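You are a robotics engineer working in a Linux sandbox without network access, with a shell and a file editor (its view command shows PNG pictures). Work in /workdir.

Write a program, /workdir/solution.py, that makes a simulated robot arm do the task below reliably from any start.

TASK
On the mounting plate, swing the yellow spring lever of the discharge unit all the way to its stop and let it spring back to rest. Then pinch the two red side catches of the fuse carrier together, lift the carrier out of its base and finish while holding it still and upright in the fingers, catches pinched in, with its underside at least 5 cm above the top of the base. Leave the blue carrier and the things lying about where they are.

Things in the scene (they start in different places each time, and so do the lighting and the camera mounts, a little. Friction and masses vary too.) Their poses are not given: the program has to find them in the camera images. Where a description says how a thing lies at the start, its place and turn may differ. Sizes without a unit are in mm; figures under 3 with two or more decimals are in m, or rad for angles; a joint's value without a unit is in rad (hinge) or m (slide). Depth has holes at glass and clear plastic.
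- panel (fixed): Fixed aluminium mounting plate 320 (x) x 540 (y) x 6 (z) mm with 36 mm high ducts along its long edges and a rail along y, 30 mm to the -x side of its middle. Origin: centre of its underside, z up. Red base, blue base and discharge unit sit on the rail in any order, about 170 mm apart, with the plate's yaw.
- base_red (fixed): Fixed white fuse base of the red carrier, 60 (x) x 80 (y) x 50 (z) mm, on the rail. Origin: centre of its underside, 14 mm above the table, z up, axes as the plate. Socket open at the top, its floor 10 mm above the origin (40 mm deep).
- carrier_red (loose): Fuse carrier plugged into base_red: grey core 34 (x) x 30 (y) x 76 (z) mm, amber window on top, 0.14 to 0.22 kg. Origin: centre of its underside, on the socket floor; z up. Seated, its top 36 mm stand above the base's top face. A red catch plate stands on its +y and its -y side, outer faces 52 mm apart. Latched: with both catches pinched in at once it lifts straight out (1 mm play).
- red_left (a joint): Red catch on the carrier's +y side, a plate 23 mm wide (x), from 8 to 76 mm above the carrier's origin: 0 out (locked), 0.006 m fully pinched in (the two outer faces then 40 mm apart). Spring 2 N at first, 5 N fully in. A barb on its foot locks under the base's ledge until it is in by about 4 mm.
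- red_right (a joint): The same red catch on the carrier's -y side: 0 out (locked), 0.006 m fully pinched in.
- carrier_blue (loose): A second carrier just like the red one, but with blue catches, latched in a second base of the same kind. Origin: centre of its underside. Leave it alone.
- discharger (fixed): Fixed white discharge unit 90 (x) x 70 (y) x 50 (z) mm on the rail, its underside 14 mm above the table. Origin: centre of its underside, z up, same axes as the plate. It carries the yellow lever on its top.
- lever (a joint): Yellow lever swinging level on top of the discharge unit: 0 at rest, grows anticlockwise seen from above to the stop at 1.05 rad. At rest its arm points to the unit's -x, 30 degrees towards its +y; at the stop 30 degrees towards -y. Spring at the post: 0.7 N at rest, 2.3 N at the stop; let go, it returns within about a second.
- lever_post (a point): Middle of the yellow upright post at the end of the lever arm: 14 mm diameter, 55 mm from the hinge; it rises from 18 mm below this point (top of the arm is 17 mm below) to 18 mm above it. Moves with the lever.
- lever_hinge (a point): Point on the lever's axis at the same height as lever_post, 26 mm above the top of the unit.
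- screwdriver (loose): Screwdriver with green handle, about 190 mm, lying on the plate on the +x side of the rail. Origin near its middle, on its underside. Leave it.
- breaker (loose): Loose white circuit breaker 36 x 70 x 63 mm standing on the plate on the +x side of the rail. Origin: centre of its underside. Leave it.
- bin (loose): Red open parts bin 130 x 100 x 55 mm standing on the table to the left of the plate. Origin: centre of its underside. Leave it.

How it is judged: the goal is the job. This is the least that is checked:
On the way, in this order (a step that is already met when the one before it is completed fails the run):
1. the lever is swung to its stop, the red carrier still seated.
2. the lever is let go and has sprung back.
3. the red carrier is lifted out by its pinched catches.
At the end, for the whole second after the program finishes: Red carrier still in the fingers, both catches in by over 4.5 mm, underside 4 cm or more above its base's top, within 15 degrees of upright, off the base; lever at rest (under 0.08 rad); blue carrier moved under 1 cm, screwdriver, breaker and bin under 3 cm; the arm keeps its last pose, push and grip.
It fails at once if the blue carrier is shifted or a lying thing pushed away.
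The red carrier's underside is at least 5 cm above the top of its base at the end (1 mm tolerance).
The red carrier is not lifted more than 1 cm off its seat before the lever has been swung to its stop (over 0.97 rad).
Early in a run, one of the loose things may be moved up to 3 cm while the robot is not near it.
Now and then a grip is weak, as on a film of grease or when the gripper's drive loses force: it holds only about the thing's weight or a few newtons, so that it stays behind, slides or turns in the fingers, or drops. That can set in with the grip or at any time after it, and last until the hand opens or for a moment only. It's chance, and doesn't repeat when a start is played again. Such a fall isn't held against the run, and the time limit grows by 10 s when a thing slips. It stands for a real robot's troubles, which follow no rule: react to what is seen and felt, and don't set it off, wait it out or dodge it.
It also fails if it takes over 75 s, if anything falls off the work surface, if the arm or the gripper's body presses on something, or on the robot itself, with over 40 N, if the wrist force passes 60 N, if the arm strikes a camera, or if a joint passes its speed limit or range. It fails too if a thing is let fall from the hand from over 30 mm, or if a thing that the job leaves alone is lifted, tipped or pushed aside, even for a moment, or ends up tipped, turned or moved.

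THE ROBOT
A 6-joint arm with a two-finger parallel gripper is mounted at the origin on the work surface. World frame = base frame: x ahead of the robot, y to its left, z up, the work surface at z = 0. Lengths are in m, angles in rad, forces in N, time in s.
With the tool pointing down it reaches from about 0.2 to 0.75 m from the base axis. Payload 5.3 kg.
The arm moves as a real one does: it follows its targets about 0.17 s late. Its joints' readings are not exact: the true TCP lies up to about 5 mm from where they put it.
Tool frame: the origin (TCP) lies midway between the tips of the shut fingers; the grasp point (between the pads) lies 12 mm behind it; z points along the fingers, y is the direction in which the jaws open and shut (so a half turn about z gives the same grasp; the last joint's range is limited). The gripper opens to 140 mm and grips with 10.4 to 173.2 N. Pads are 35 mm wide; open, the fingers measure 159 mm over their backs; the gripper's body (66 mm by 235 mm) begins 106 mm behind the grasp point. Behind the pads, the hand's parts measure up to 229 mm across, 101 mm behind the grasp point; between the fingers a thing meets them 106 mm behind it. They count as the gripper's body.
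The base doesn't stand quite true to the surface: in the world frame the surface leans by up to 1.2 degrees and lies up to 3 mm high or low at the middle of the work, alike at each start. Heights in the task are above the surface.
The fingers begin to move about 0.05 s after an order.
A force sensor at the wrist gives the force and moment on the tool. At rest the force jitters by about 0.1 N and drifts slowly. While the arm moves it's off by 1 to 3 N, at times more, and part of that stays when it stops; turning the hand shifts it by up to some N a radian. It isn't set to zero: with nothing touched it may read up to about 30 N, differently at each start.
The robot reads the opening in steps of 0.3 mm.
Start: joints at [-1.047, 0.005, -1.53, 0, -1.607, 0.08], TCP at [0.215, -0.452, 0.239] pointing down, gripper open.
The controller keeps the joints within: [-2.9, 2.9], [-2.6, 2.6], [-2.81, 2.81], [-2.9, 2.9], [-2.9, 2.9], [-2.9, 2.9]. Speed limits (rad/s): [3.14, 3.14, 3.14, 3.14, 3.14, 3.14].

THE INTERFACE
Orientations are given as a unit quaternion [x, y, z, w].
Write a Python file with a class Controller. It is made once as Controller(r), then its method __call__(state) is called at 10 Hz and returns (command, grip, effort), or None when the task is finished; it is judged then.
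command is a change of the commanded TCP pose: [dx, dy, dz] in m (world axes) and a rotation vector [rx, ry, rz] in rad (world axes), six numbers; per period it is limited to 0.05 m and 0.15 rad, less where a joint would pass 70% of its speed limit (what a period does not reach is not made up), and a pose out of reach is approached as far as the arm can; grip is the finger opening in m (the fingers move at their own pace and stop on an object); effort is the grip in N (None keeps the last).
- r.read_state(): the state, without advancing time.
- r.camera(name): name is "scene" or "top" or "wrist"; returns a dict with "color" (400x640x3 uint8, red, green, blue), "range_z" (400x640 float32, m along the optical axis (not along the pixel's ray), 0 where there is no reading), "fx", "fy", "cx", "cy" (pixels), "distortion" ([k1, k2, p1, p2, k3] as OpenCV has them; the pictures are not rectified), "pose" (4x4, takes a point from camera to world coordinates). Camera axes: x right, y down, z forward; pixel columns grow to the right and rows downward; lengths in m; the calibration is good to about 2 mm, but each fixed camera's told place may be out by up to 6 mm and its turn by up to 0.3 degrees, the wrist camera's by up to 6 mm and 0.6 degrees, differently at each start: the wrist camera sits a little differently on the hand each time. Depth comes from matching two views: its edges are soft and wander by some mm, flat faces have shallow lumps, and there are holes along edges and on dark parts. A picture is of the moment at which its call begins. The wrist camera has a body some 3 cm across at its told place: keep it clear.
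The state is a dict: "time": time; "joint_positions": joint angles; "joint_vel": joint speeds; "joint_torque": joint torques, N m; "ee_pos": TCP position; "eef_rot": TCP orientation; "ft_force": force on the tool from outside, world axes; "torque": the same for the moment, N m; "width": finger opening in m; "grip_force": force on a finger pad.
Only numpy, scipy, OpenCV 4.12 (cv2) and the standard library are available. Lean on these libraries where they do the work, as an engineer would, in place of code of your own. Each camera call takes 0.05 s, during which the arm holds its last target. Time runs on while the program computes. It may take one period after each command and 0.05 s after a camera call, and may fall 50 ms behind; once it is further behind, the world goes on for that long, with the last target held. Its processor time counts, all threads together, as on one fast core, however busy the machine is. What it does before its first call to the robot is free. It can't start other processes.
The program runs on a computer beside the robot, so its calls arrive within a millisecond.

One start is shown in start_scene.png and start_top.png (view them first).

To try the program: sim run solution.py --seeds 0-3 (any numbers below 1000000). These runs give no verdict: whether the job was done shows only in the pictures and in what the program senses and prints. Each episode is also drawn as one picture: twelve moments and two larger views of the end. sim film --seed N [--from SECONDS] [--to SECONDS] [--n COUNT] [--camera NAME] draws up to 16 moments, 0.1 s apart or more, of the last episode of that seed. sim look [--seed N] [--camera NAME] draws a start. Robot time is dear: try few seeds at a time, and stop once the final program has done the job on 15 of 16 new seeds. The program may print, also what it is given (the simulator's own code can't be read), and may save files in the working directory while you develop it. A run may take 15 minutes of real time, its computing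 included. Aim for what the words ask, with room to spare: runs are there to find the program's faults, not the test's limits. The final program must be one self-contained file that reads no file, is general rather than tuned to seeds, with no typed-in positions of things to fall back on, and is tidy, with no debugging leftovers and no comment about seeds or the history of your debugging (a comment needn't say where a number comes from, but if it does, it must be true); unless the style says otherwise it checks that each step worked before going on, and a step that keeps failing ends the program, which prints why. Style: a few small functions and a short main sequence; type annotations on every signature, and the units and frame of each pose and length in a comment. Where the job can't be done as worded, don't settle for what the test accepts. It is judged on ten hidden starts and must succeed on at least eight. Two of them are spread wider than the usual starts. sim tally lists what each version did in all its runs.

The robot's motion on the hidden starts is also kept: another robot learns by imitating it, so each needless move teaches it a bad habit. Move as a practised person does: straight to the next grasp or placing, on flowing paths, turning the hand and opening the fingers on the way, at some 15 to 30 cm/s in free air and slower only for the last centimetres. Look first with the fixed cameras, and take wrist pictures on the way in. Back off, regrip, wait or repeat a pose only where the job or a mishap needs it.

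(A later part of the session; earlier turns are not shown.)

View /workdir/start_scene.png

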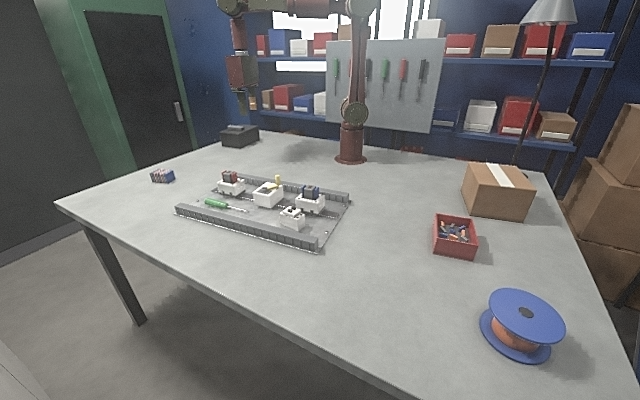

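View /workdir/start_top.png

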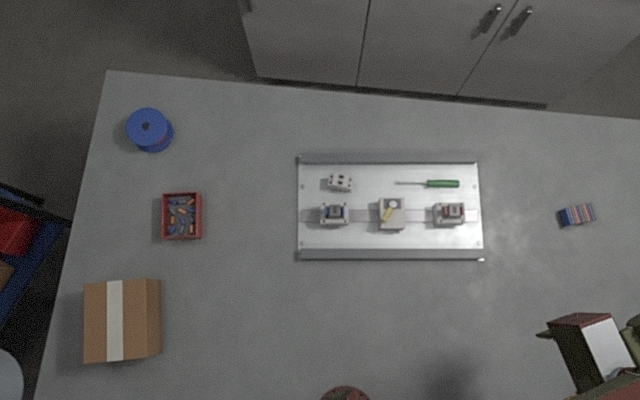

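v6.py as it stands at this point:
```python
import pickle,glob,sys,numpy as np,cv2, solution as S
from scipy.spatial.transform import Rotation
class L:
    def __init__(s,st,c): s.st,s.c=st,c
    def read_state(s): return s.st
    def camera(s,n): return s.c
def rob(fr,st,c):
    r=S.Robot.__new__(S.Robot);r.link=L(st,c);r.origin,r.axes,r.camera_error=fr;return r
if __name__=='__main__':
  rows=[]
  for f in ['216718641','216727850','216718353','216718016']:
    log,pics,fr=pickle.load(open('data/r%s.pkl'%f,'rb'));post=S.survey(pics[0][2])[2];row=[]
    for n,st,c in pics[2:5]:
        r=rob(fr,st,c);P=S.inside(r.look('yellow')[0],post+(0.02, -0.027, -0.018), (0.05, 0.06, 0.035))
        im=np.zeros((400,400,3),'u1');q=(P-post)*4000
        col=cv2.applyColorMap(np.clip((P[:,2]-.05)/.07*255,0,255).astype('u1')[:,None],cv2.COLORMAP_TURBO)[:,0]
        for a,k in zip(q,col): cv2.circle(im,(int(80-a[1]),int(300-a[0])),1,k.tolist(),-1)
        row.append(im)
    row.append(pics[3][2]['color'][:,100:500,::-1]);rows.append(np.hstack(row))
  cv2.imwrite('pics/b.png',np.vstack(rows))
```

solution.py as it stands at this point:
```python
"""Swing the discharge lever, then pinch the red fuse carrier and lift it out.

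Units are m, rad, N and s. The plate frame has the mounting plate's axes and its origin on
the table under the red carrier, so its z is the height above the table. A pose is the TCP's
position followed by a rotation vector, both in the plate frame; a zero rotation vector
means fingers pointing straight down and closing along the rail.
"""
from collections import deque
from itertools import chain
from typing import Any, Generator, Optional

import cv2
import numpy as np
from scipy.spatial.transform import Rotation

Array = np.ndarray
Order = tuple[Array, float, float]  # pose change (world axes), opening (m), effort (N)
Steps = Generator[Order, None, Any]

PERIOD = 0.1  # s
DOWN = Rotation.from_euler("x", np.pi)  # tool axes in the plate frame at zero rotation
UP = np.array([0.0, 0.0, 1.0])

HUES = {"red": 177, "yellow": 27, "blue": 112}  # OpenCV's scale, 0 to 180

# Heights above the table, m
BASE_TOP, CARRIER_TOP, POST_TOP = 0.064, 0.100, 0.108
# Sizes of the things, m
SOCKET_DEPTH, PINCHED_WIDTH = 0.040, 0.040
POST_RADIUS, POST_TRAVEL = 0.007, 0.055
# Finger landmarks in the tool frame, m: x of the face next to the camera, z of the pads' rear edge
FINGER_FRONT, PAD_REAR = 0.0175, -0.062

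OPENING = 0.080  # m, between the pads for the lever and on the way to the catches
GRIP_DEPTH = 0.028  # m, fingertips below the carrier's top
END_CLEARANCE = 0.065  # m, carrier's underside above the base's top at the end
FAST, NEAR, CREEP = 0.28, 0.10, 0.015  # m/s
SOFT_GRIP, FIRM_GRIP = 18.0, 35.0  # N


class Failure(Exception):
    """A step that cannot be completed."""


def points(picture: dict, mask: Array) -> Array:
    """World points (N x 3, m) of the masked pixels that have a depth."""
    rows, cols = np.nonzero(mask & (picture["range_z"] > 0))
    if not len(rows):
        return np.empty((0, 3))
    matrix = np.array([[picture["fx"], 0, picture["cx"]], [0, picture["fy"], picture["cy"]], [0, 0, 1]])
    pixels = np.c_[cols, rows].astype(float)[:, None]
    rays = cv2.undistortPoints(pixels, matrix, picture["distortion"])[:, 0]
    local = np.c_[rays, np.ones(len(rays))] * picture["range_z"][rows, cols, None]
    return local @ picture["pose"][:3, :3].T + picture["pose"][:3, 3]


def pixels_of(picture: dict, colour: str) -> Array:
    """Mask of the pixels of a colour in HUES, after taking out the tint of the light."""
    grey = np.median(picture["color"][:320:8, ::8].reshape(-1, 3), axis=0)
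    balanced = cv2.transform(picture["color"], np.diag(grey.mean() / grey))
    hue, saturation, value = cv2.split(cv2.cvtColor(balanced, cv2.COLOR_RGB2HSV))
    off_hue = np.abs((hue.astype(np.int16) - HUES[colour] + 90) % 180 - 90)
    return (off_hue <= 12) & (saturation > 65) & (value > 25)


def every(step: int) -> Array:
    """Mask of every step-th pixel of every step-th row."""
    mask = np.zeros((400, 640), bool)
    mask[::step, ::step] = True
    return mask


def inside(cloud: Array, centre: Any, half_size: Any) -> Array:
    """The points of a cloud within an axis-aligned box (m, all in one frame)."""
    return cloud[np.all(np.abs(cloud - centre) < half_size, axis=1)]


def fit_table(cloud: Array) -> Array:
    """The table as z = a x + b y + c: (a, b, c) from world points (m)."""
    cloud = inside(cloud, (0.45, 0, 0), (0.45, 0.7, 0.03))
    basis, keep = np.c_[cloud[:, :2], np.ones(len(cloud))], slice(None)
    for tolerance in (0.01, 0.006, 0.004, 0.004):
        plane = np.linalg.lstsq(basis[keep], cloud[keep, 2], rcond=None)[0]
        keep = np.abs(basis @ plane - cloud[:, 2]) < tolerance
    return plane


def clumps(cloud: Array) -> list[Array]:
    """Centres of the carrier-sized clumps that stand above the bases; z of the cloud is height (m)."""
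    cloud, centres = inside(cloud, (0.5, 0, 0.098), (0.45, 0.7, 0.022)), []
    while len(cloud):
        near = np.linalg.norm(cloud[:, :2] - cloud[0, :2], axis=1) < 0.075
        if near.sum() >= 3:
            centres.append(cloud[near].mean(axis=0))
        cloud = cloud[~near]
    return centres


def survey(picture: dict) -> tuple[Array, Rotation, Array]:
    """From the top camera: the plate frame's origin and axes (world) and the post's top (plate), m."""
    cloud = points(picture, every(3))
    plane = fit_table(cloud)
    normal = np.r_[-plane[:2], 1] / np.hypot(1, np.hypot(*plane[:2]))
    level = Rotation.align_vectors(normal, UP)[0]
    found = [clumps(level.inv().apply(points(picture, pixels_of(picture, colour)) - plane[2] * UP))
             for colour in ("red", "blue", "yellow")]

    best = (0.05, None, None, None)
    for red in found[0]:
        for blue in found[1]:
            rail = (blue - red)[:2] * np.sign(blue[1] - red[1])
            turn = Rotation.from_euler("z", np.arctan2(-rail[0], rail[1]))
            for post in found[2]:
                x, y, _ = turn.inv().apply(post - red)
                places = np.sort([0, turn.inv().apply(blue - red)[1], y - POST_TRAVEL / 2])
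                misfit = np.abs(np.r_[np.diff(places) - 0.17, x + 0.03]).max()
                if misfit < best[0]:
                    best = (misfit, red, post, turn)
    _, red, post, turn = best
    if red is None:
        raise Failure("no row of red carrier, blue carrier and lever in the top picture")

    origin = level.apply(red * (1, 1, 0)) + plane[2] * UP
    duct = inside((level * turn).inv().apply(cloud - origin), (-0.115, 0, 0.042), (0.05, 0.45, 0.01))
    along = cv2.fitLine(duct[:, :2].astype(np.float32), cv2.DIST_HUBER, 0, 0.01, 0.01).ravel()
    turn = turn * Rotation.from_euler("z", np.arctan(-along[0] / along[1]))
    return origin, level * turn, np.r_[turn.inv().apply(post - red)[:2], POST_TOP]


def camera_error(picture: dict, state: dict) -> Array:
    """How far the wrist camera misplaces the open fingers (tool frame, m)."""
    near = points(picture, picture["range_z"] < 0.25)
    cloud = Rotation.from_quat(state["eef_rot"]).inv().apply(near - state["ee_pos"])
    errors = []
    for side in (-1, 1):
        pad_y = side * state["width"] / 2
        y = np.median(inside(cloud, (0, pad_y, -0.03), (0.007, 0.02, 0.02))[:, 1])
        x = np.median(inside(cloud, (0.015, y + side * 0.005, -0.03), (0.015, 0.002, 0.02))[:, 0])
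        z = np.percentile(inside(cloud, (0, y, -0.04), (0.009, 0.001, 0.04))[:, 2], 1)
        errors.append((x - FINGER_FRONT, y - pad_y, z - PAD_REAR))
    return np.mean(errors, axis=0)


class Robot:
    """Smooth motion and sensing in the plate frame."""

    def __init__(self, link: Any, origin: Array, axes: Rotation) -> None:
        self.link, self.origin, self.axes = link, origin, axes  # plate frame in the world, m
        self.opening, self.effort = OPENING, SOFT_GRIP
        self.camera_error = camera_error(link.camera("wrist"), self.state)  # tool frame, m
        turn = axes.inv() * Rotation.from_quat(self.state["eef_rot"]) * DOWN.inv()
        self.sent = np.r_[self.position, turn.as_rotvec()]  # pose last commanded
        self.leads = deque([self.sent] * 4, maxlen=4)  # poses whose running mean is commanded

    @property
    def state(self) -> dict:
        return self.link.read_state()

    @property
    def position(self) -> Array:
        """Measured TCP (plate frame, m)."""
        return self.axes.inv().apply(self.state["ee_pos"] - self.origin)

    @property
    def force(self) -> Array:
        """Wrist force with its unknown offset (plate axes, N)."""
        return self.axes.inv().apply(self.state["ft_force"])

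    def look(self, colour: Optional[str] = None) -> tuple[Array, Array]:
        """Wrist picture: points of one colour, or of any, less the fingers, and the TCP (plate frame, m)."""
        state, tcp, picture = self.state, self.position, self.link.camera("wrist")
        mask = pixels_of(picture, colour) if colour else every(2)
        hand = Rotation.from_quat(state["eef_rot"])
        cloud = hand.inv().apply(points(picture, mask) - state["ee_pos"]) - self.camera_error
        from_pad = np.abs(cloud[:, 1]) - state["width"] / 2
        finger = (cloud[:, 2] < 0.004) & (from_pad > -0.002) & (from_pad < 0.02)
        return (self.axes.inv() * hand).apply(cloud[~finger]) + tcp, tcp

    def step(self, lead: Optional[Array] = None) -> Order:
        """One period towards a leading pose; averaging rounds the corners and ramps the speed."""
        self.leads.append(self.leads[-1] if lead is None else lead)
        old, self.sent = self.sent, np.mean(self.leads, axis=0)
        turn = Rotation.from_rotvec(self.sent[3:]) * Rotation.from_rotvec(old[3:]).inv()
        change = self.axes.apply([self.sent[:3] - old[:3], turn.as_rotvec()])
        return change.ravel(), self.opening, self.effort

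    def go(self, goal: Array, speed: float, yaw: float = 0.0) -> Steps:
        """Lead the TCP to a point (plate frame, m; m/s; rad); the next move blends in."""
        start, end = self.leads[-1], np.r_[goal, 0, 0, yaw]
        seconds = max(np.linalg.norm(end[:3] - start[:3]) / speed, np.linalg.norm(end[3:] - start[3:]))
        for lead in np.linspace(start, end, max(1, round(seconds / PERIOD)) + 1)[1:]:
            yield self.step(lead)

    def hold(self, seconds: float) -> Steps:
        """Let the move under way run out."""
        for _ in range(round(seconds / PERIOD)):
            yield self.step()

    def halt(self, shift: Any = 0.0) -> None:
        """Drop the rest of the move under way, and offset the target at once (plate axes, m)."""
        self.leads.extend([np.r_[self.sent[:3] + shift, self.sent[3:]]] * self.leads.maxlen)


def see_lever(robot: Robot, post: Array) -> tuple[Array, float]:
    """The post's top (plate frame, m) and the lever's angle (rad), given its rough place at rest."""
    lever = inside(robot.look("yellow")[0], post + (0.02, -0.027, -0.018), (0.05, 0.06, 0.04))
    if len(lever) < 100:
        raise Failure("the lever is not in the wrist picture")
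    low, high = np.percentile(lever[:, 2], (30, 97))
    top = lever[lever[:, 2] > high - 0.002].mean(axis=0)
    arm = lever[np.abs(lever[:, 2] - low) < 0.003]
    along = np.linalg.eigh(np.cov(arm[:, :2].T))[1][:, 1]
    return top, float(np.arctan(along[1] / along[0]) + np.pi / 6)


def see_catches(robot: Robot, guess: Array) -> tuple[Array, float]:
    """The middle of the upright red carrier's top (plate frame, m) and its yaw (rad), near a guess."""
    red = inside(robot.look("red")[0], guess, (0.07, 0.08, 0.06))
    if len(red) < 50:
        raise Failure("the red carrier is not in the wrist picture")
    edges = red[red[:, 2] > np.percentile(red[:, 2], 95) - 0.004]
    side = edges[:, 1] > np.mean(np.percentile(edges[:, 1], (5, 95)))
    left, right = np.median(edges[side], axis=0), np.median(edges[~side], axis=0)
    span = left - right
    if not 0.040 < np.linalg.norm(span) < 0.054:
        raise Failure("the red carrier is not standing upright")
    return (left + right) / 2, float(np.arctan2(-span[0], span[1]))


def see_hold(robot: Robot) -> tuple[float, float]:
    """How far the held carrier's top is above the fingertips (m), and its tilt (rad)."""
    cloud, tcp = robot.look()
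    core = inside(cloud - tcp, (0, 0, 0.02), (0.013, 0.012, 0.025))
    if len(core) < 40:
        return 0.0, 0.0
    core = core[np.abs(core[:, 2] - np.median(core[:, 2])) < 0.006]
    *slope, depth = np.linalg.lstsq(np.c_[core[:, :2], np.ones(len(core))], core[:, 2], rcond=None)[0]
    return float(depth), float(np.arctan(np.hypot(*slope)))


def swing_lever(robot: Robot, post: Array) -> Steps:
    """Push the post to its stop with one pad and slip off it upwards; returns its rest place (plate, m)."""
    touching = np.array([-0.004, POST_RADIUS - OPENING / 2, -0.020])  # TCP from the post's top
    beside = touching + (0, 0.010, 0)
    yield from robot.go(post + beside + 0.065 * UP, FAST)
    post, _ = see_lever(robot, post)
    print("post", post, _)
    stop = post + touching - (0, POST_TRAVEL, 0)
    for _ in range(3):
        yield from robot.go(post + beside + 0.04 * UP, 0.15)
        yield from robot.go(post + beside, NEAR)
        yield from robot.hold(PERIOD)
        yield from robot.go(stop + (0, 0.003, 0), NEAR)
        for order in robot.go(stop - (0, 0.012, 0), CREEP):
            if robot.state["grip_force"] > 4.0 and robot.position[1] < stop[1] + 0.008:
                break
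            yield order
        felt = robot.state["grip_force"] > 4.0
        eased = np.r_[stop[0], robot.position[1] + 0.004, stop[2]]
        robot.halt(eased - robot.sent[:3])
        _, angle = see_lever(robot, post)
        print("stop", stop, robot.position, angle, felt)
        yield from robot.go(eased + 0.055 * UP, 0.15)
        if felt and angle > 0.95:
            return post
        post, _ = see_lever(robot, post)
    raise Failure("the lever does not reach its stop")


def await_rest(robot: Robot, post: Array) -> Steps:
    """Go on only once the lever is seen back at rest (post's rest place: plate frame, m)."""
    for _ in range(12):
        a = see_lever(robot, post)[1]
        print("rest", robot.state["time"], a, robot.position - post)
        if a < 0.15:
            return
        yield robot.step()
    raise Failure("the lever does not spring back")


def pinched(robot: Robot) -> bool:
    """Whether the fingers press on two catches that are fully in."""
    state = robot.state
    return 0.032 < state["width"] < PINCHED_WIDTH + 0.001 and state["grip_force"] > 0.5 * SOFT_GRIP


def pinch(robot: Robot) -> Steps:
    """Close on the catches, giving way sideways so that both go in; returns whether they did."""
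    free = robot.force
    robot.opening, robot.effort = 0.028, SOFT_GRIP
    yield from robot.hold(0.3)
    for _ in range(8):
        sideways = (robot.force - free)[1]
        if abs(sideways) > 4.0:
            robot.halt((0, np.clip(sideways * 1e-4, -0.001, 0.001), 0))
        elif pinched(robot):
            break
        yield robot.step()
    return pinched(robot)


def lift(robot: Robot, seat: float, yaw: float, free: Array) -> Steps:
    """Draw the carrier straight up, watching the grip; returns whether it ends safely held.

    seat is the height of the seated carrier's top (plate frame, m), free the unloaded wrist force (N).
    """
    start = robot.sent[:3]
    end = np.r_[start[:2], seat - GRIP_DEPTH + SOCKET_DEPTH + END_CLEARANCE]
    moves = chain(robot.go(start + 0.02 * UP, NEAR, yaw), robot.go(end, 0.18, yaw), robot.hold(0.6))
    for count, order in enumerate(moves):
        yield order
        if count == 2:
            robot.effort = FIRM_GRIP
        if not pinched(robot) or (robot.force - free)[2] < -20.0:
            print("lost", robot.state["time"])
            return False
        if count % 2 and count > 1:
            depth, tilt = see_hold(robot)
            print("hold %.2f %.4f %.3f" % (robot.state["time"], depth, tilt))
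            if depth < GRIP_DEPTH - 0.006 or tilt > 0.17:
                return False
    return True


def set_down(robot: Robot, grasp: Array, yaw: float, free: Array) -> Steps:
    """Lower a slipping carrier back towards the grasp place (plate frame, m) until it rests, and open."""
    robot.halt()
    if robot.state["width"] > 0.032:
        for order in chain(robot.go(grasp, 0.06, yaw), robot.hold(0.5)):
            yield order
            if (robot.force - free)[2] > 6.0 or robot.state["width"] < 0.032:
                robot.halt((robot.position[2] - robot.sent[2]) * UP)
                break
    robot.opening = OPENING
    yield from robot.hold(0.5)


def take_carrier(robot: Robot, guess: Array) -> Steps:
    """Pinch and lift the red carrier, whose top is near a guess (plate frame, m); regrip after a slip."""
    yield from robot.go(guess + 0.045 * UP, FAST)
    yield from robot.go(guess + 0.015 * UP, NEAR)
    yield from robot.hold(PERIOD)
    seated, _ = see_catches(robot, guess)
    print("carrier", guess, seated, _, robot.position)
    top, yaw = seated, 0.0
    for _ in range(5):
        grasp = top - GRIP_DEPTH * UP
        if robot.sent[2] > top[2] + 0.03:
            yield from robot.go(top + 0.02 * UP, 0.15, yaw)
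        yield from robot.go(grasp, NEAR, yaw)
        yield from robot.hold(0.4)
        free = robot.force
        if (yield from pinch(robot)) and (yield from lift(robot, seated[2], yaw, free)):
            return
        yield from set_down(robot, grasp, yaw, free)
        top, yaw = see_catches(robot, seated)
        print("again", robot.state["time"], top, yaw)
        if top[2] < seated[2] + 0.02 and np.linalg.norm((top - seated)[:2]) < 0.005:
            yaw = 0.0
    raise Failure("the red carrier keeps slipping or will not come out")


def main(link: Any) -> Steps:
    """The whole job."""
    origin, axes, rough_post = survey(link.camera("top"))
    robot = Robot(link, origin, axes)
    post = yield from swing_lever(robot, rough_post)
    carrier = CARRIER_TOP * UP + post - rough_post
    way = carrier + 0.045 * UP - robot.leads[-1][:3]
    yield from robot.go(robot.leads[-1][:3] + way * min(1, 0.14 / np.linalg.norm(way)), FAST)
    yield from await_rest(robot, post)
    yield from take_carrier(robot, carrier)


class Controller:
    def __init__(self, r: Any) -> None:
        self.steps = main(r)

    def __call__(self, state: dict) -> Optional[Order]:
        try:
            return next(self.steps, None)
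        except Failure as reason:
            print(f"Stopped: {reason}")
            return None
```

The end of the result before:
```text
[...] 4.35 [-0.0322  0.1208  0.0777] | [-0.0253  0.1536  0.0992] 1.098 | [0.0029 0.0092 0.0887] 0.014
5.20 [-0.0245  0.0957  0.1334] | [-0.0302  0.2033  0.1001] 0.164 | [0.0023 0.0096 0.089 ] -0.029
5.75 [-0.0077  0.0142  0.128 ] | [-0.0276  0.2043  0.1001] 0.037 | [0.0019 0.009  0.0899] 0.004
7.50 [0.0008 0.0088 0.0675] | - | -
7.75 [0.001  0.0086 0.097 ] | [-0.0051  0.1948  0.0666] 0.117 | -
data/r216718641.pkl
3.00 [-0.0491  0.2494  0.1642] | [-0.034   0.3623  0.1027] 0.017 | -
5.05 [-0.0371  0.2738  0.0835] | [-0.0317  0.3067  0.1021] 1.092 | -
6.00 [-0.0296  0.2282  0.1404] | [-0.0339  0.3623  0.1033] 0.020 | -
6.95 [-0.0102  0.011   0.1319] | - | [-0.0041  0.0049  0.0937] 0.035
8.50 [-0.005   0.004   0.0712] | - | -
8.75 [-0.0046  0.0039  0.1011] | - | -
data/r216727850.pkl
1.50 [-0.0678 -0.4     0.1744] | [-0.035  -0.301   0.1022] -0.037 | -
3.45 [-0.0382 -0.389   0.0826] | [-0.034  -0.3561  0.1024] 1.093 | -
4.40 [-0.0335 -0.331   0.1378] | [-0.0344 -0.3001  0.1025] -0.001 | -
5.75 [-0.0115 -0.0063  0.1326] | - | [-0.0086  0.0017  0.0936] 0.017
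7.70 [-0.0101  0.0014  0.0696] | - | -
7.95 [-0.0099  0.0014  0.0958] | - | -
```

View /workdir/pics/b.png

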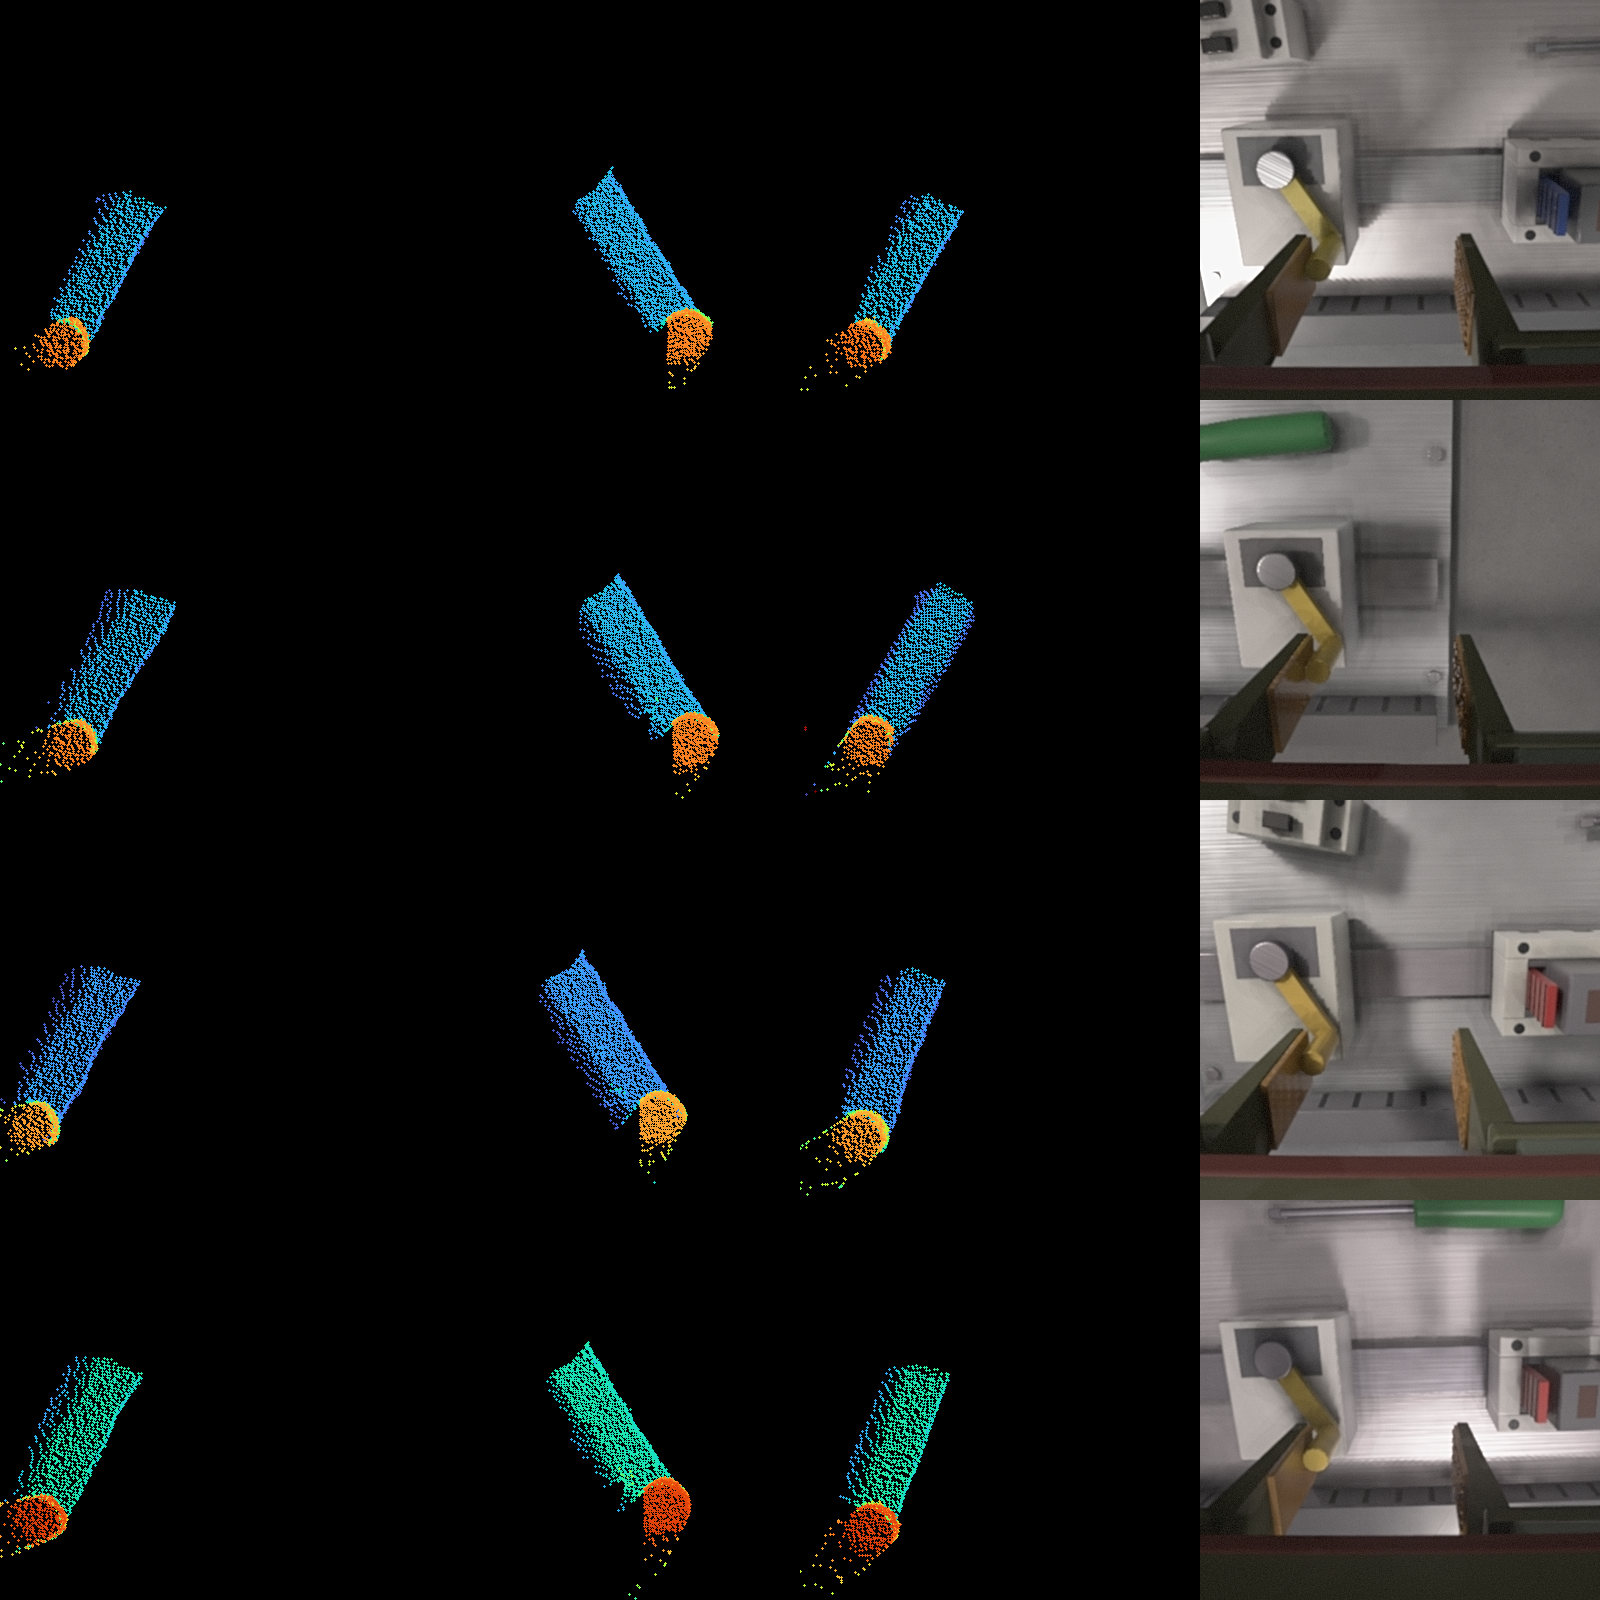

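```bash
cd /workdir; python3 - <<'E'
s=open('solution.py').read()
a=s.index('def swing_lever');b=s.index('class Controller:')
s=s[:a]+'''def swing_lever(robot: Robot, post: Array) -> Steps:
    """Push the post to its stop with one pad and slip off it upwards; returns its rest place (plate, m)."""
    touching = np.array([-0.003, POST_RADIUS - OPENING / 2, -0.020])  # TCP from the post's top
    beside = touching + (0, 0.010, 0)
    for _ in range(3):
        yield from robot.go(post + beside + 0.065 * UP, FAST)
        post, _ = see_lever(robot, post)
        stop = post + touching - (0, POST_TRAVEL, 0)
        yield from robot.go(post + beside + 0.04 * UP, BRISK)
        yield from robot.go(post + beside, NEAR)
        yield from robot.hold(PERIOD)
        yield from robot.go(stop + (0, 0.005, 0), NEAR)
        felt = False
        for order in robot.go(stop - (0, 0.012, 0), CREEP):
            yield order
            felt = robot.state["grip_force"] > STOP_FORCE and robot.position[1] < stop[1] + 0.008
            if felt:
                break
        eased = np.r_[stop[0], robot.position[1] + 0.003, stop[2]]
        robot.halt(eased - robot.sent[:3])
        yield robot.step()
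        _, angle = see_lever(robot, post)
        print("stop", stop, robot.position, angle, felt) #D
        yield from robot.go(eased + 0.065 * UP, BRISK)
        if felt and angle > 0.97:
            return post
        yield from await_rest(robot, post)
    raise Failure("the lever does not reach its stop")


def await_rest(robot: Robot, post: Array) -> Steps:
    """Go on only once the lever is seen to have sprung back (post's rest place: plate frame, m)."""
    for _ in range(15):
        if see_lever(robot, post)[1] < 0.15:
            return
        print("not yet", robot.state["time"]) #D
        yield robot.step()
    raise Failure("the lever does not spring back")


def pinched(robot: Robot) -> bool:
    """Whether the fingers press on two catches that are fully in."""
    state = robot.state
    return EMPTY_WIDTH < state["width"] < PINCHED_WIDTH + 0.001 and state["grip_force"] > 7.0


def pinch(robot: Robot, free: Array) -> Steps:
    """Close on the catches, giving way sideways; returns whether both went in. free: unloaded force (N)."""
    robot.opening, robot.effort = EMPTY_WIDTH - 0.004, SOFT_GRIP
    yield from robot.hold(0.3)
    for _ in range(6):
        sideways = (robot.force - free)[1]
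        if abs(sideways) > 10.0:
            robot.halt((0, 0.0007 * np.sign(sideways), 0))
        elif pinched(robot):
            break
        yield robot.step()
    return pinched(robot)


def lift(robot: Robot, height: float, yaw: float, free: Array) -> Steps:
    """Draw the carrier up to a TCP height (plate, m), watching the grip; returns whether it stays held."""
    start = robot.sent[:3]
    moves = chain(robot.go(start + 0.02 * UP, NEAR, yaw), robot.go(np.r_[start[:2], height], 0.2, yaw),
                  robot.hold(0.6))
    for count, order in enumerate(moves):
        yield order
        if count == 2:
            robot.effort = FIRM_GRIP
        if not pinched(robot) or (robot.force - free)[2] < -20.0:
            print("lost", robot.state["time"], robot.position) #D
            return False
        if count > 1 and count % 2:
            depth, tilt = see_hold(robot)
            if depth < GRIP_DEPTH - 0.006 or tilt > 0.17:
                print("slid %.2f %.4f %.3f" % (robot.state["time"], depth, tilt), robot.position) #D
                return False
    print("end", robot.position, height, depth, tilt, robot.state["width"]) #D
    return True


def set_down(robot: Robot, grasp: Array, yaw: float, free: Array) -> Steps:
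    """Lower a slipping carrier back towards the grasp place (plate frame, m) until it rests, and open."""
    robot.halt()
    if robot.state["width"] > EMPTY_WIDTH:
        for order in chain(robot.go(grasp, 0.06, yaw), robot.hold(0.5)):
            yield order
            if (robot.force - free)[2] > 6.0 or robot.state["width"] < EMPTY_WIDTH:
                robot.halt((robot.position[2] - robot.sent[2]) * UP)
                break
    robot.opening = OPENING
    yield from robot.hold(0.5)


def reach_carrier(robot: Robot, post: Array) -> Steps:
    """Cross from the lever to the red carrier, looking at both on the way; returns its top (plate, m)."""
    guess = (post[2] - POST_TOP + CARRIER_TOP) * UP
    start, over = robot.leads[-1][:3], guess + 0.05 * UP
    lever_in_view = min(1.0, 0.12 / np.linalg.norm(over - start))
    yield from robot.go(start + lever_in_view * (over - start), FAST)
    yield from await_rest(robot, post)
    if lever_in_view < 1.0:
        yield from robot.go(over, FAST)
    guess, _ = see_catches(robot, guess)
    yield from robot.go(guess + 0.02 * UP, BRISK)
    yield from robot.go(guess + 0.01 * UP, NEAR)
    print("guess", guess) #D
    return see_catches(robot, guess)[0]


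def take_carrier(robot: Robot, seated: Array) -> Steps:
    """Pinch and lift the carrier, whose top is at `seated` (plate frame, m); regrip after a slip."""
    height = seated[2] - GRIP_DEPTH + SOCKET_DEPTH + END_CLEARANCE
    top, yaw = seated, 0.0
    print("seated", seated) #D
    for _ in range(5):
        grasp = top - GRIP_DEPTH * UP
        if robot.sent[2] > top[2] + 0.05:
            yield from robot.go(top + 0.02 * UP, BRISK, yaw)
        yield from robot.go(grasp, NEAR, yaw)
        yield from robot.hold(0.4)
        free = robot.force
        if (yield from pinch(robot, free)) and (yield from lift(robot, height, yaw, free)):
            return
        yield from set_down(robot, grasp, yaw, free)
        top, yaw = see_catches(robot, seated)
        print("again", robot.state["time"], top, yaw) #D
        if top[2] < seated[2] + 0.02 and np.linalg.norm((top - seated)[:2]) < 0.005:
            yaw = 0.0
    raise Failure("the red carrier keeps slipping or will not come out")


def main(link: Any) -> Steps:
    """The whole job."""
    origin, axes, post = survey(link.camera("top"))
    robot = Robot(link, origin, axes)
    post = yield from swing_lever(robot, post)
    seated = yield from reach_carrier(robot, post)
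    yield from take_carrier(robot, seated)


'''+s[b:]
s=s.replace("FAST, NEAR, CREEP = 0.28, 0.10, 0.015  # m/s","FAST, BRISK, NEAR, CREEP = 0.28, 0.15, 0.10, 0.015  # m/s")
s=s.replace("SOFT_GRIP, FIRM_GRIP = 18.0, 35.0  # N","SOFT_GRIP, FIRM_GRIP = 15.0, 35.0  # N\nSTOP_FORCE = 3.5  # N on the pad, more than the lever's spring gives\nEMPTY_WIDTH = 0.032  # m, fingers closer than this hold no carrier")
open('solution.py','w').write(s)
E
cat > hook.txt <<'E'
_H={'n':0}
def HOOK(s,st,o):
    rb=s.l.robot
    if 'at' not in _H: _H['at']=[0.092,0.125,0.150,0.168][int(abs(st['ft_force'][0])*1000)%4] if AT is None else AT
    if rb.effort>30 and rb.position[2]>_H['at'] and _H['n']<2:
        if not _H['n']: print('INJECT',st['time'],rb.position)
        _H['n']+=1
        return o[0],0.056,o[2]
    return o
E
(cat solution.py wrap.txt; echo "AT=0.15"; cat hook.txt) > devh.py;  sim run devh.py --seeds 5-7
```

```text
seed 5: ran (12.75 s)
  peaks (forces smoothed over 0.04 s; joint_speed as a share of its limit): {'wrist_N': 19.97, 'joint_speed': 0.19}
  printed:
    stop [-0.0307 -0.2204  0.096 ] [-0.0303 -0.221   0.0955] 1.109734217912321 True
    guess [-0.003   0.0072  0.1075]
    seated [-0.0042  0.0073  0.1076]
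    INJECT 7.65 [-0.0043  0.0071  0.1652]
    lost 7.8 [-0.004   0.0072  0.1751]
    again 8.65 [-0.0034  0.0073  0.1335] 0.031161799582541626
    end [-0.0035  0.0072  0.1848] 0.18457019340647413 0.027083256420273056 0.002828846622877802 0.036835
    log /workdir/data/r216900251.pkl
seed 6: ran (12.95 s)
  peaks (forces smoothed over 0.04 s; joint_speed as a share of its limit): {'wrist_N': 17.22, 'joint_speed': 0.2}
  printed:
    stop [-0.0314 -0.2215  0.0827] [-0.0306 -0.2239  0.0831] 1.075516775379053 True
    guess [-0.002   0.0117  0.0949]
    seated [-0.0017  0.0113  0.0947]
    INJECT 7.85 [-0.0018  0.0109  0.1526]
    lost 8.0 [-0.0014  0.0112  0.1624]
    again 8.85 [-0.0001  0.0119  0.1203] -0.0030898469347699674
    end [-0.0002  0.0116  0.172 ] 0.17174912286547844 0.0273911252262614 0.005937457237044573 0.036835
    log /workdir/data/r216900232.pkl
seed 7: ran (12.7 s)
  peaks (forces smoothed over 0.04 s; joint_speed as a share of its limit): {'wrist_N': 19.4, 'joint_speed': 0.21}
  printed:
    stop [-0.0325  0.0983  0.0896] [-0.0309  0.0975  0.0905] 1.0931758831077367 True
    not yet 5.05
    guess [-0.0011  0.0032  0.1005]
    seated [-0.0011  0.0021  0.1008]
    INJECT 7.6 [-0.0014  0.0008  0.1586]
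    lost 7.75 [-0.001   0.0007  0.1684]
    again 8.6 [0.0005 0.0018 0.1269] 0.035397385762705465
    end [0.0003 0.0012 0.178 ] 0.17775799893467242 0.02701997659187262 0.026277664867797295 0.03657
    log /workdir/data/r216901798.pkl
seed 5 drawn, picture: /workdir/pics/film_17_5.png
seed 6 drawn, picture: /workdir/pics/film_17_6.png
seed 7 drawn, picture: /workdir/pics/film_17_7.png
3 run
```

```bash
cd /workdir; python3 - <<'E'
s=open('solution.py').read()
s=s.replace('''    if robot.state["width"] > EMPTY_WIDTH:
''','''    if see_hold(robot)[0] > 0.003:
''')
open('solution.py','w').write(s)
E
cat solution.py wrap.txt > dev.py && sim run dev.py --seeds 10-17 | grep -v drawn
```

```text
seed 10: ran (9.5 s)
  peaks (forces smoothed over 0.04 s; joint_speed as a share of its limit): {'wrist_N': 18.24, 'joint_speed': 0.18}
  printed:
    stop [-0.0304 -0.3899  0.0912] [-0.0282 -0.3914  0.0919] 1.0999337134904805 True
    guess [-0.0038  0.0149  0.1016]
    seated [-0.0017  0.015   0.1012]
    end [-0.0018  0.015   0.1783] 0.17821651440572206 0.026331947286796335 0.008942053375505136 0.03657
    log /workdir/data/r216944699.pkl
seed 11: ran (9.7 s)
  peaks (forces smoothed over 0.04 s; joint_speed as a share of its limit): {'wrist_N': 18.26, 'joint_speed': 0.19}
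  printed:
    stop [-0.032  -0.3954  0.0884] [-0.0303 -0.396   0.0889] 1.048317170454368 True
    guess [0.0023 0.0039 0.1006]
    seated [0.0022 0.0038 0.1013]
    end [0.0019 0.0041 0.1783] 0.17829890078678193 0.027110157593679768 0.0020039390815313677 0.03657
    log /workdir/data/r216953321.pkl
seed 12: ran (9.55 s)
  peaks (forces smoothed over 0.04 s; joint_speed as a share of its limit): {'wrist_N': 19.11, 'joint_speed': 0.19}
  printed:
    stop [-0.0293  0.1038  0.0895] [-0.0286  0.1018  0.089 ] 1.084977405738572 True
    not yet 5.15
    guess [ 0.0026 -0.0107  0.1005]
    seated [ 0.003  -0.0111  0.1011]
    end [ 0.0027 -0.0124  0.1783] 0.17812989844860835 0.027463403239342286 0.015150010232190404 0.036835
    log /workdir/data/r216944615.pkl
seed 13: ran (10.8 s)
  peaks (forces smoothed over 0.04 s; joint_speed as a share of its limit): {'wrist_N': 14.29, 'joint_speed': 0.25}
  printed:
    stop [-0.0351  0.2766  0.0787] [-0.0342  0.2768  0.0797] 1.0919728526214652 True
    guess [-0.0032  0.0008  0.0906]
    seated [-0.0027  0.0004  0.0907]
    end [-0.0027 -0.0006  0.1679] 0.1677499517903487 0.02715416608725933 0.007950421715694078 0.03657
    log /workdir/data/r216945334.pkl
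seed 14: ran (9.9 s)
  peaks (forces smoothed over 0.04 s; joint_speed as a share of its limit): {'wrist_N': 14.02, 'joint_speed': 0.21}
  printed:
    stop [-0.0305 -0.2416  0.0829] [-0.0296 -0.2429  0.0836] 1.0639468951390398 True
    guess [-0.0006 -0.0043  0.0946]
    seated [ 0.0004 -0.0042  0.094 ]
    end [ 0.0001 -0.0042  0.1711] 0.17098918303306893 0.027027486948819037 0.016545609563039944 0.03657
    log /workdir/data/r216968717.pkl
seed 15: ran (1.35 s)
  peaks (forces smoothed over 0.04 s; joint_speed as a share of its limit): {'wrist_N': 0.05, 'joint_speed': 0.0}
  printed:
    Stopped: no row of red carrier, blue carrier and lever in the top picture
    log /workdir/data/r216950251.pkl
seed 16: ran (10.15 s)
  peaks (forces smoothed over 0.04 s; joint_speed as a share of its limit): {'wrist_N': 18.86, 'joint_speed': 0.2}
  printed:
    stop [-0.0285  0.1246  0.0859] [-0.0271  0.124   0.0869] 1.0813672610146905 True
    not yet 5.65
    guess [0.004  0.0033 0.0969]
    seated [0.0034 0.0026 0.0971]
    end [0.0033 0.0011 0.1743] 0.17406901964749513 0.027117269447022068 0.010215542407553695 0.03657
    log /workdir/data/r216969587.pkl
seed 17: ran (10.0 s)
  peaks (forces smoothed over 0.04 s; joint_speed as a share of its limit): {'wrist_N': 18.41, 'joint_speed': 0.17}
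  printed:
    stop [-0.0327 -0.4009  0.0923] [-0.031  -0.4014  0.093 ] 1.0634107525019165 True
    guess [-0.0005  0.005   0.1033]
    seated [-0.0019  0.0054  0.1034]
    end [-0.0022  0.0058  0.1806] 0.18040729299292185 0.027253165693792582 0.011295127558862778 0.03657
    log /workdir/data/r216972285.pkl
8 run
```

```bash
cd /workdir; cat > v8.py <<'E'
from v6 import *
np.set_printoptions(precision=3, suppress=True, linewidth=200)
tops=[(f,pickle.load(open(f,'rb'))[1][0][2]) for f in sorted(glob.glob('data/r*.pkl'))]+[(f,pickle.load(open(f,'rb'))['top']) for f in sorted(glob.glob('data/g*.pkl'))]
for f,c in tops:
    cl=S.points(c,S.every(3));pl=S.fit_table(cl);o=f+str(np.median(c['color'].reshape(-1,3),axis=0))
    for k in('red','blue','yellow'):
        P=S.points(c,S.pixels_of(c,k));P[:,2]-=P[:,:2]@pl[:2]+pl[2]
        o+=' %s %d'%(k,len(S.inside(P,(.58,0,.098),(.25,.42,.022))))
    print(o)
    if '216950251' in f:
        m=np.dstack([S.pixels_of(c,k) for k in('blue','yellow','red')]).astype('u1')*255
        cv2.imwrite('pics/a.png',cv2.resize(np.vstack([c['color'][100:320,200:600,::-1],m[100:320,200:600]]),None,fx=3,fy=3,interpolation=cv2.INTER_NEAREST))
E
python3 v8.py
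```

View /workdir/pics/a.png

```text
data/r216538762.pkl[118. 119. 116.] red 50 blue 13 yellow 15
data/r216547546.pkl[123. 119. 118.] red 43 blue 60 yellow 21
data/r216718016.pkl[119. 118. 116.] red 61 blue 28 yellow 28
data/r216718353.pkl[109. 107. 107.] red 55 blue 43 yellow 26
data/r216718641.pkl[118. 119. 116.] red 50 blue 13 yellow 15
data/r216727850.pkl[105. 102. 100.] red 11 blue 35 yellow 28
data/r216900232.pkl[112. 111. 107.] red 8 blue 23 yellow 14
data/r216900251.pkl[104. 104. 103.] red 22 blue 44 yellow 19
data/r216901798.pkl[115. 111. 113.] red 65 blue 34 yellow 11
data/r216944615.pkl[109. 108. 106.] red 63 blue 6 yellow 12
data/r216944699.pkl[109. 108. 107.] red 16 blue 37 yellow 21
data/r216945334.pkl[100. 101. 100.] red 46 blue 3 yellow 12
data/r216950251.pkl[112. 111. 107.] red 0 blue 0 yellow 17
data/r216953321.pkl[132. 132. 126.] red 26 blue 32 yellow 26
data/r216968717.pkl[108. 104. 102.] red 20 blue 57 yellow 10
data/r216969587.pkl[113. 113. 110.] red 49 blue 41 yellow 22
data/r216972285.pkl[111. 110. 109.] red 10 blue 23 yellow 28
data/g216119993.pkl[105. 102. 100.] red 19 blue 30 yellow 24
data/g216120108.pkl[109. 107. 107.] red 57 blue 46 yellow 21
data/g216120140.pkl[118. 119. 116.] red 57 blue 10 yellow 14
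data/g216120437.pkl[122. 119. 118.] red 39 blue 61 yellow 29
data/g216128313.pkl[104. 104. 103.] red 19 blue 42 yellow 33
data/g216128530.pkl[119. 118. 116.] red 64 blue 22 yellow 26
```

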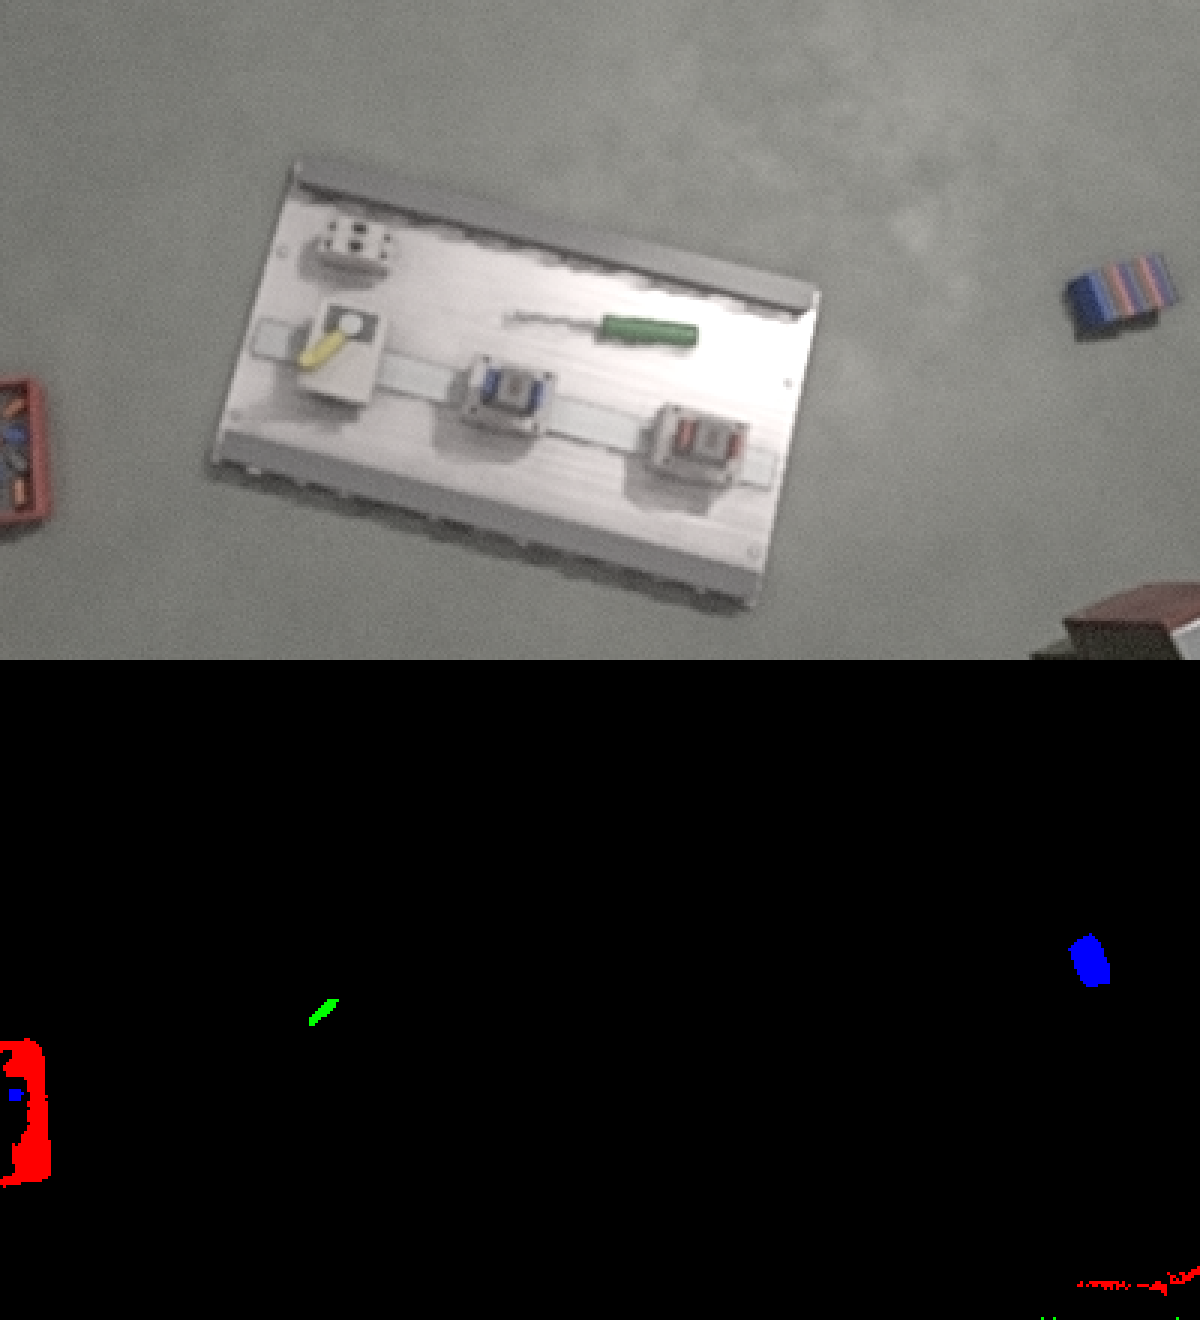

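```bash
cd /workdir; python3 - <<'E'
s=open('solution.py').read()
a=s.index('def clumps');b=s.index('def camera_error')
s=s[:a]+'''def find_carriers(picture: dict, heights: Array) -> list[Array]:
    """World centres (m) of the carrier-sized peaks of a height image (m), the reddest first."""
    tall = ((heights > 0.082) & (heights < 0.125)).astype(np.uint8)
    tall = cv2.morphologyEx(tall, cv2.MORPH_CLOSE, np.ones((5, 5)))
    _, labels, stats, _ = cv2.connectedComponentsWithStats(tall)
    found = []
    for label in np.flatnonzero((stats[:, cv2.CC_STAT_AREA] > 60) & (stats[:, cv2.CC_STAT_AREA] < 600)):
        top = points(picture, (labels == label) & (heights > 0.082))
        centre, size, _ = cv2.minAreaRect(top[:, :2].astype(np.float32))
        if 0.02 < min(size) and max(size) < 0.075:
            red, _, blue = picture["color"][labels == label].mean(axis=0)
            found.append((red / blue, np.r_[centre, np.median(top[:, 2])]))
    return [centre for _, centre in sorted(found, key=lambda item: -item[0])]


def find_post(cloud: Array, blue_y: float) -> Optional[Array]:
    """The post's top in the rail's remaining place, given the blue carrier's y (all plate frame, m)."""
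    gaps = round(abs(blue_y) / UNIT_PITCH)
    if gaps not in (1, 2) or abs(abs(blue_y) - gaps * UNIT_PITCH) > 0.05:
        return None
    for y in (blue_y / 2,) if gaps == 2 else (-blue_y, 2 * blue_y):
        unit = inside(cloud, (-0.01, y, 0.088), (0.05, 0.085, 0.035))
        if len(unit) > 80:
            return np.r_[np.median(unit[np.argsort(unit[:, 2])[-4:], :2], axis=0), POST_TOP]
    return None


def survey(picture: dict) -> tuple[Array, Rotation, Array]:
    """From the top camera: the plate frame's origin and axes (world) and the post's top (plate), m."""
    cloud = points(picture, every(2))
    plane = fit_table(cloud[::3])
    level = Rotation.align_vectors(np.r_[-plane[:2], 1], UP)[0]
    seen, heights = picture["range_z"] > 0, np.zeros(picture["range_z"].shape)
    heights[seen] = points(picture, seen) @ np.r_[-plane[:2], 1] - plane[2]
    for red, blue in combinations(find_carriers(picture, heights), 2):
        origin = red - level.apply((red[2] - red[:2] @ plane[:2] - plane[2]) * UP)
        axes = along_y(level, level.inv().apply(blue - red))
        duct = inside((cloud - origin) @ axes.as_matrix(), (-0.115, 0, 0.042), (0.05, 0.45, 0.01))
        if len(duct) < 200:
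            continue
        line = cv2.fitLine(duct[:, :2].astype(np.float32) * 1000, cv2.DIST_HUBER, 0, 0.01, 0.01)
        axes = along_y(axes, line.ravel())
        post = find_post((cloud - origin) @ axes.as_matrix(), axes.inv().apply(blue - red)[1])
        if post is not None:
            return origin, axes, post
    raise Failure("no row of two carriers and a discharge unit in the top picture")


def along_y(axes: Rotation, direction: Array) -> Rotation:
    """The axes turned the short way about their z until y lies along a direction given in them."""
    return axes * Rotation.from_euler("z", np.arctan(-direction[0] / direction[1]))


'''+s[b:]
s=s.replace("import chain","import chain, combinations").replace(', "blue": 112','').replace("POST_RADIUS, POST_TRAVEL = 0.007, 0.055","POST_RADIUS, POST_TRAVEL, UNIT_PITCH = 0.007, 0.055, 0.170")
open('solution.py','w').write(s)
E
cat > v8.py <<'E'
from v6 import *
import time
np.set_printoptions(precision=4, suppress=True, linewidth=200)
for f in sorted(glob.glob('data/r*.pkl')):
    log,pics,fr=pickle.load(open(f,'rb'));c=pics[0][2]
    t=time.time();o,a,p=S.survey(c);t=time.time()-t
    pl=S.fit_table(S.points(c,S.every(3)));seen=c['range_z']>0;H=np.zeros(seen.shape);H[seen]=S.points(c,seen)@np.r_[-pl[:2],1]-pl[2]
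    tall=cv2.morphologyEx(((H>.082)&(H<.125)).astype('u1'),cv2.MORPH_CLOSE,np.ones((5,5)));_,lab,st,_=cv2.connectedComponentsWithStats(tall);info=''
    for l in np.flatnonzero((st[:,4]>45)&(st[:,4]<600)):
        P=S.points(c,(lab==l)&(H>.082));ce,sz,_=cv2.minAreaRect(P[:,:2].astype('f4'));m=c['color'][lab==l].mean(0)
        info+=' [%d %.0fx%.0f %.2f]'%(st[l,4],min(sz)*1e3,max(sz)*1e3,m[0]/m[2])
    s=''
    if fr:
        r=rob((o,a,fr[2]),*pics[2][1:]);s='dO %s dyaw %.2f postErr %s'%((o-fr[0])[:2],np.degrees((a*fr[1].inv()).magnitude()),S.see_lever(r,p)[0]-p)
    print(f[-10:-4],'%.2f'%t,o[:2],s,info)
E
python3 v8.py
```

```text
538762 0.19 [ 0.5237 -0.0743] dO [-0.0026  0.0034] dyaw 0.05 postErr [-0.0052  0.0036 -0.0054]  [196 35x51 0.94] [237 39x56 1.17]
547546 0.14 [0.6093 0.1001] dO [-0.0048  0.0049] dyaw 0.50 postErr [ 0.0017 -0.0069  0.0034]  [198 37x54 0.90] [214 38x55 1.16]
718016 0.13 [ 0.5463 -0.2332] dO [-0.0022 -0.0118] dyaw 0.05 postErr [0.0021 0.0087 0.0011]  [290 15x206 1.08] [180 38x49 0.97] [236 37x60 1.19]
718353 0.13 [ 0.5391 -0.0771] dO [0.0008 0.0002] dyaw 0.03 postErr [-0.0021  0.01   -0.0081]  [214 37x52 1.17] [231 35x56 0.93]
718641 0.12 [ 0.5237 -0.0743] dO [-0.0026  0.0034] dyaw 0.05 postErr [-0.0054  0.0033 -0.0053]  [196 35x51 0.94] [237 39x56 1.17]
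727850 0.15 [0.544  0.1569] dO [-0.0011  0.0038] dyaw 0.08 postErr [-0.0064 -0.0006 -0.0058]  [196 35x56 1.14] [198 37x53 0.96] [164 32x50 1.10]
900232 0.12 [0.563  0.1124] dO [0.0001 0.0127] dyaw 0.07 postErr [ 0.0012  0.0087 -0.0053]  [232 43x51 0.96] [160 38x39 1.08]
900251 0.13 [0.5371 0.1008] dO [-0.0028  0.006 ] dyaw 0.07 postErr [ 0.0012 -0.0003  0.008 ]  [195 35x51 0.93] [200 38x50 1.13] [130 28x44 1.10]
901798 0.12 [ 0.4716 -0.1538] dO [ 0.0021 -0.0034] dyaw 0.29 postErr [-0.0007  0.0014  0.0015]  [159 12x152 1.05] [212 37x54 0.92] [227 37x56 1.19]
944615 0.11 [ 0.5608 -0.2395] dO [-0.0006 -0.0133] dyaw 0.04 postErr [0.0022 0.0039 0.0014]  [152 35x44 0.97] [228 38x56 1.16]
944699 0.12 [0.5429 0.0578] dO [0.0025 0.0112] dyaw 0.02 postErr [0.0024 0.0053 0.0032]  [193 38x54 1.12] [208 34x55 0.94]
945334 0.12 [ 0.4632 -0.067 ] dO [-0.001  -0.0032] dyaw 0.32 postErr [-0.0028 -0.0022 -0.0093]  [178 43x44 0.96] [201 36x55 1.13]
950251 0.13 [ 0.4512 -0.1916]   [193 35x54 0.98] [228 36x56 1.11]
953321 0.14 [0.5888 0.1111] dO [-0.0036  0.0023] dyaw 0.59 postErr [0.0035 0.0037 0.0004]  [221 42x55 1.17] [187 38x48 0.97]
968717 0.11 [0.513  0.2152] dO [-0.0003 -0.0022] dyaw 0.04 postErr [-0.0013 -0.0003 -0.0049]  [241 38x59 0.92] [184 36x50 1.12]
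969587 0.12 [ 0.6522 -0.1002] dO [-0.0012 -0.0073] dyaw 0.20 postErr [-0.0003  0.0091 -0.0023]  [145 13x161 1.03] [201 37x56 0.93] [200 38x55 1.15]
972285 0.13 [0.6269 0.1596] dO [-0.0075  0.0125] dyaw 0.38 postErr [ 0.0087 -0.0076  0.0043]  [153 29x51 1.13] [194 39x50 0.96]
```

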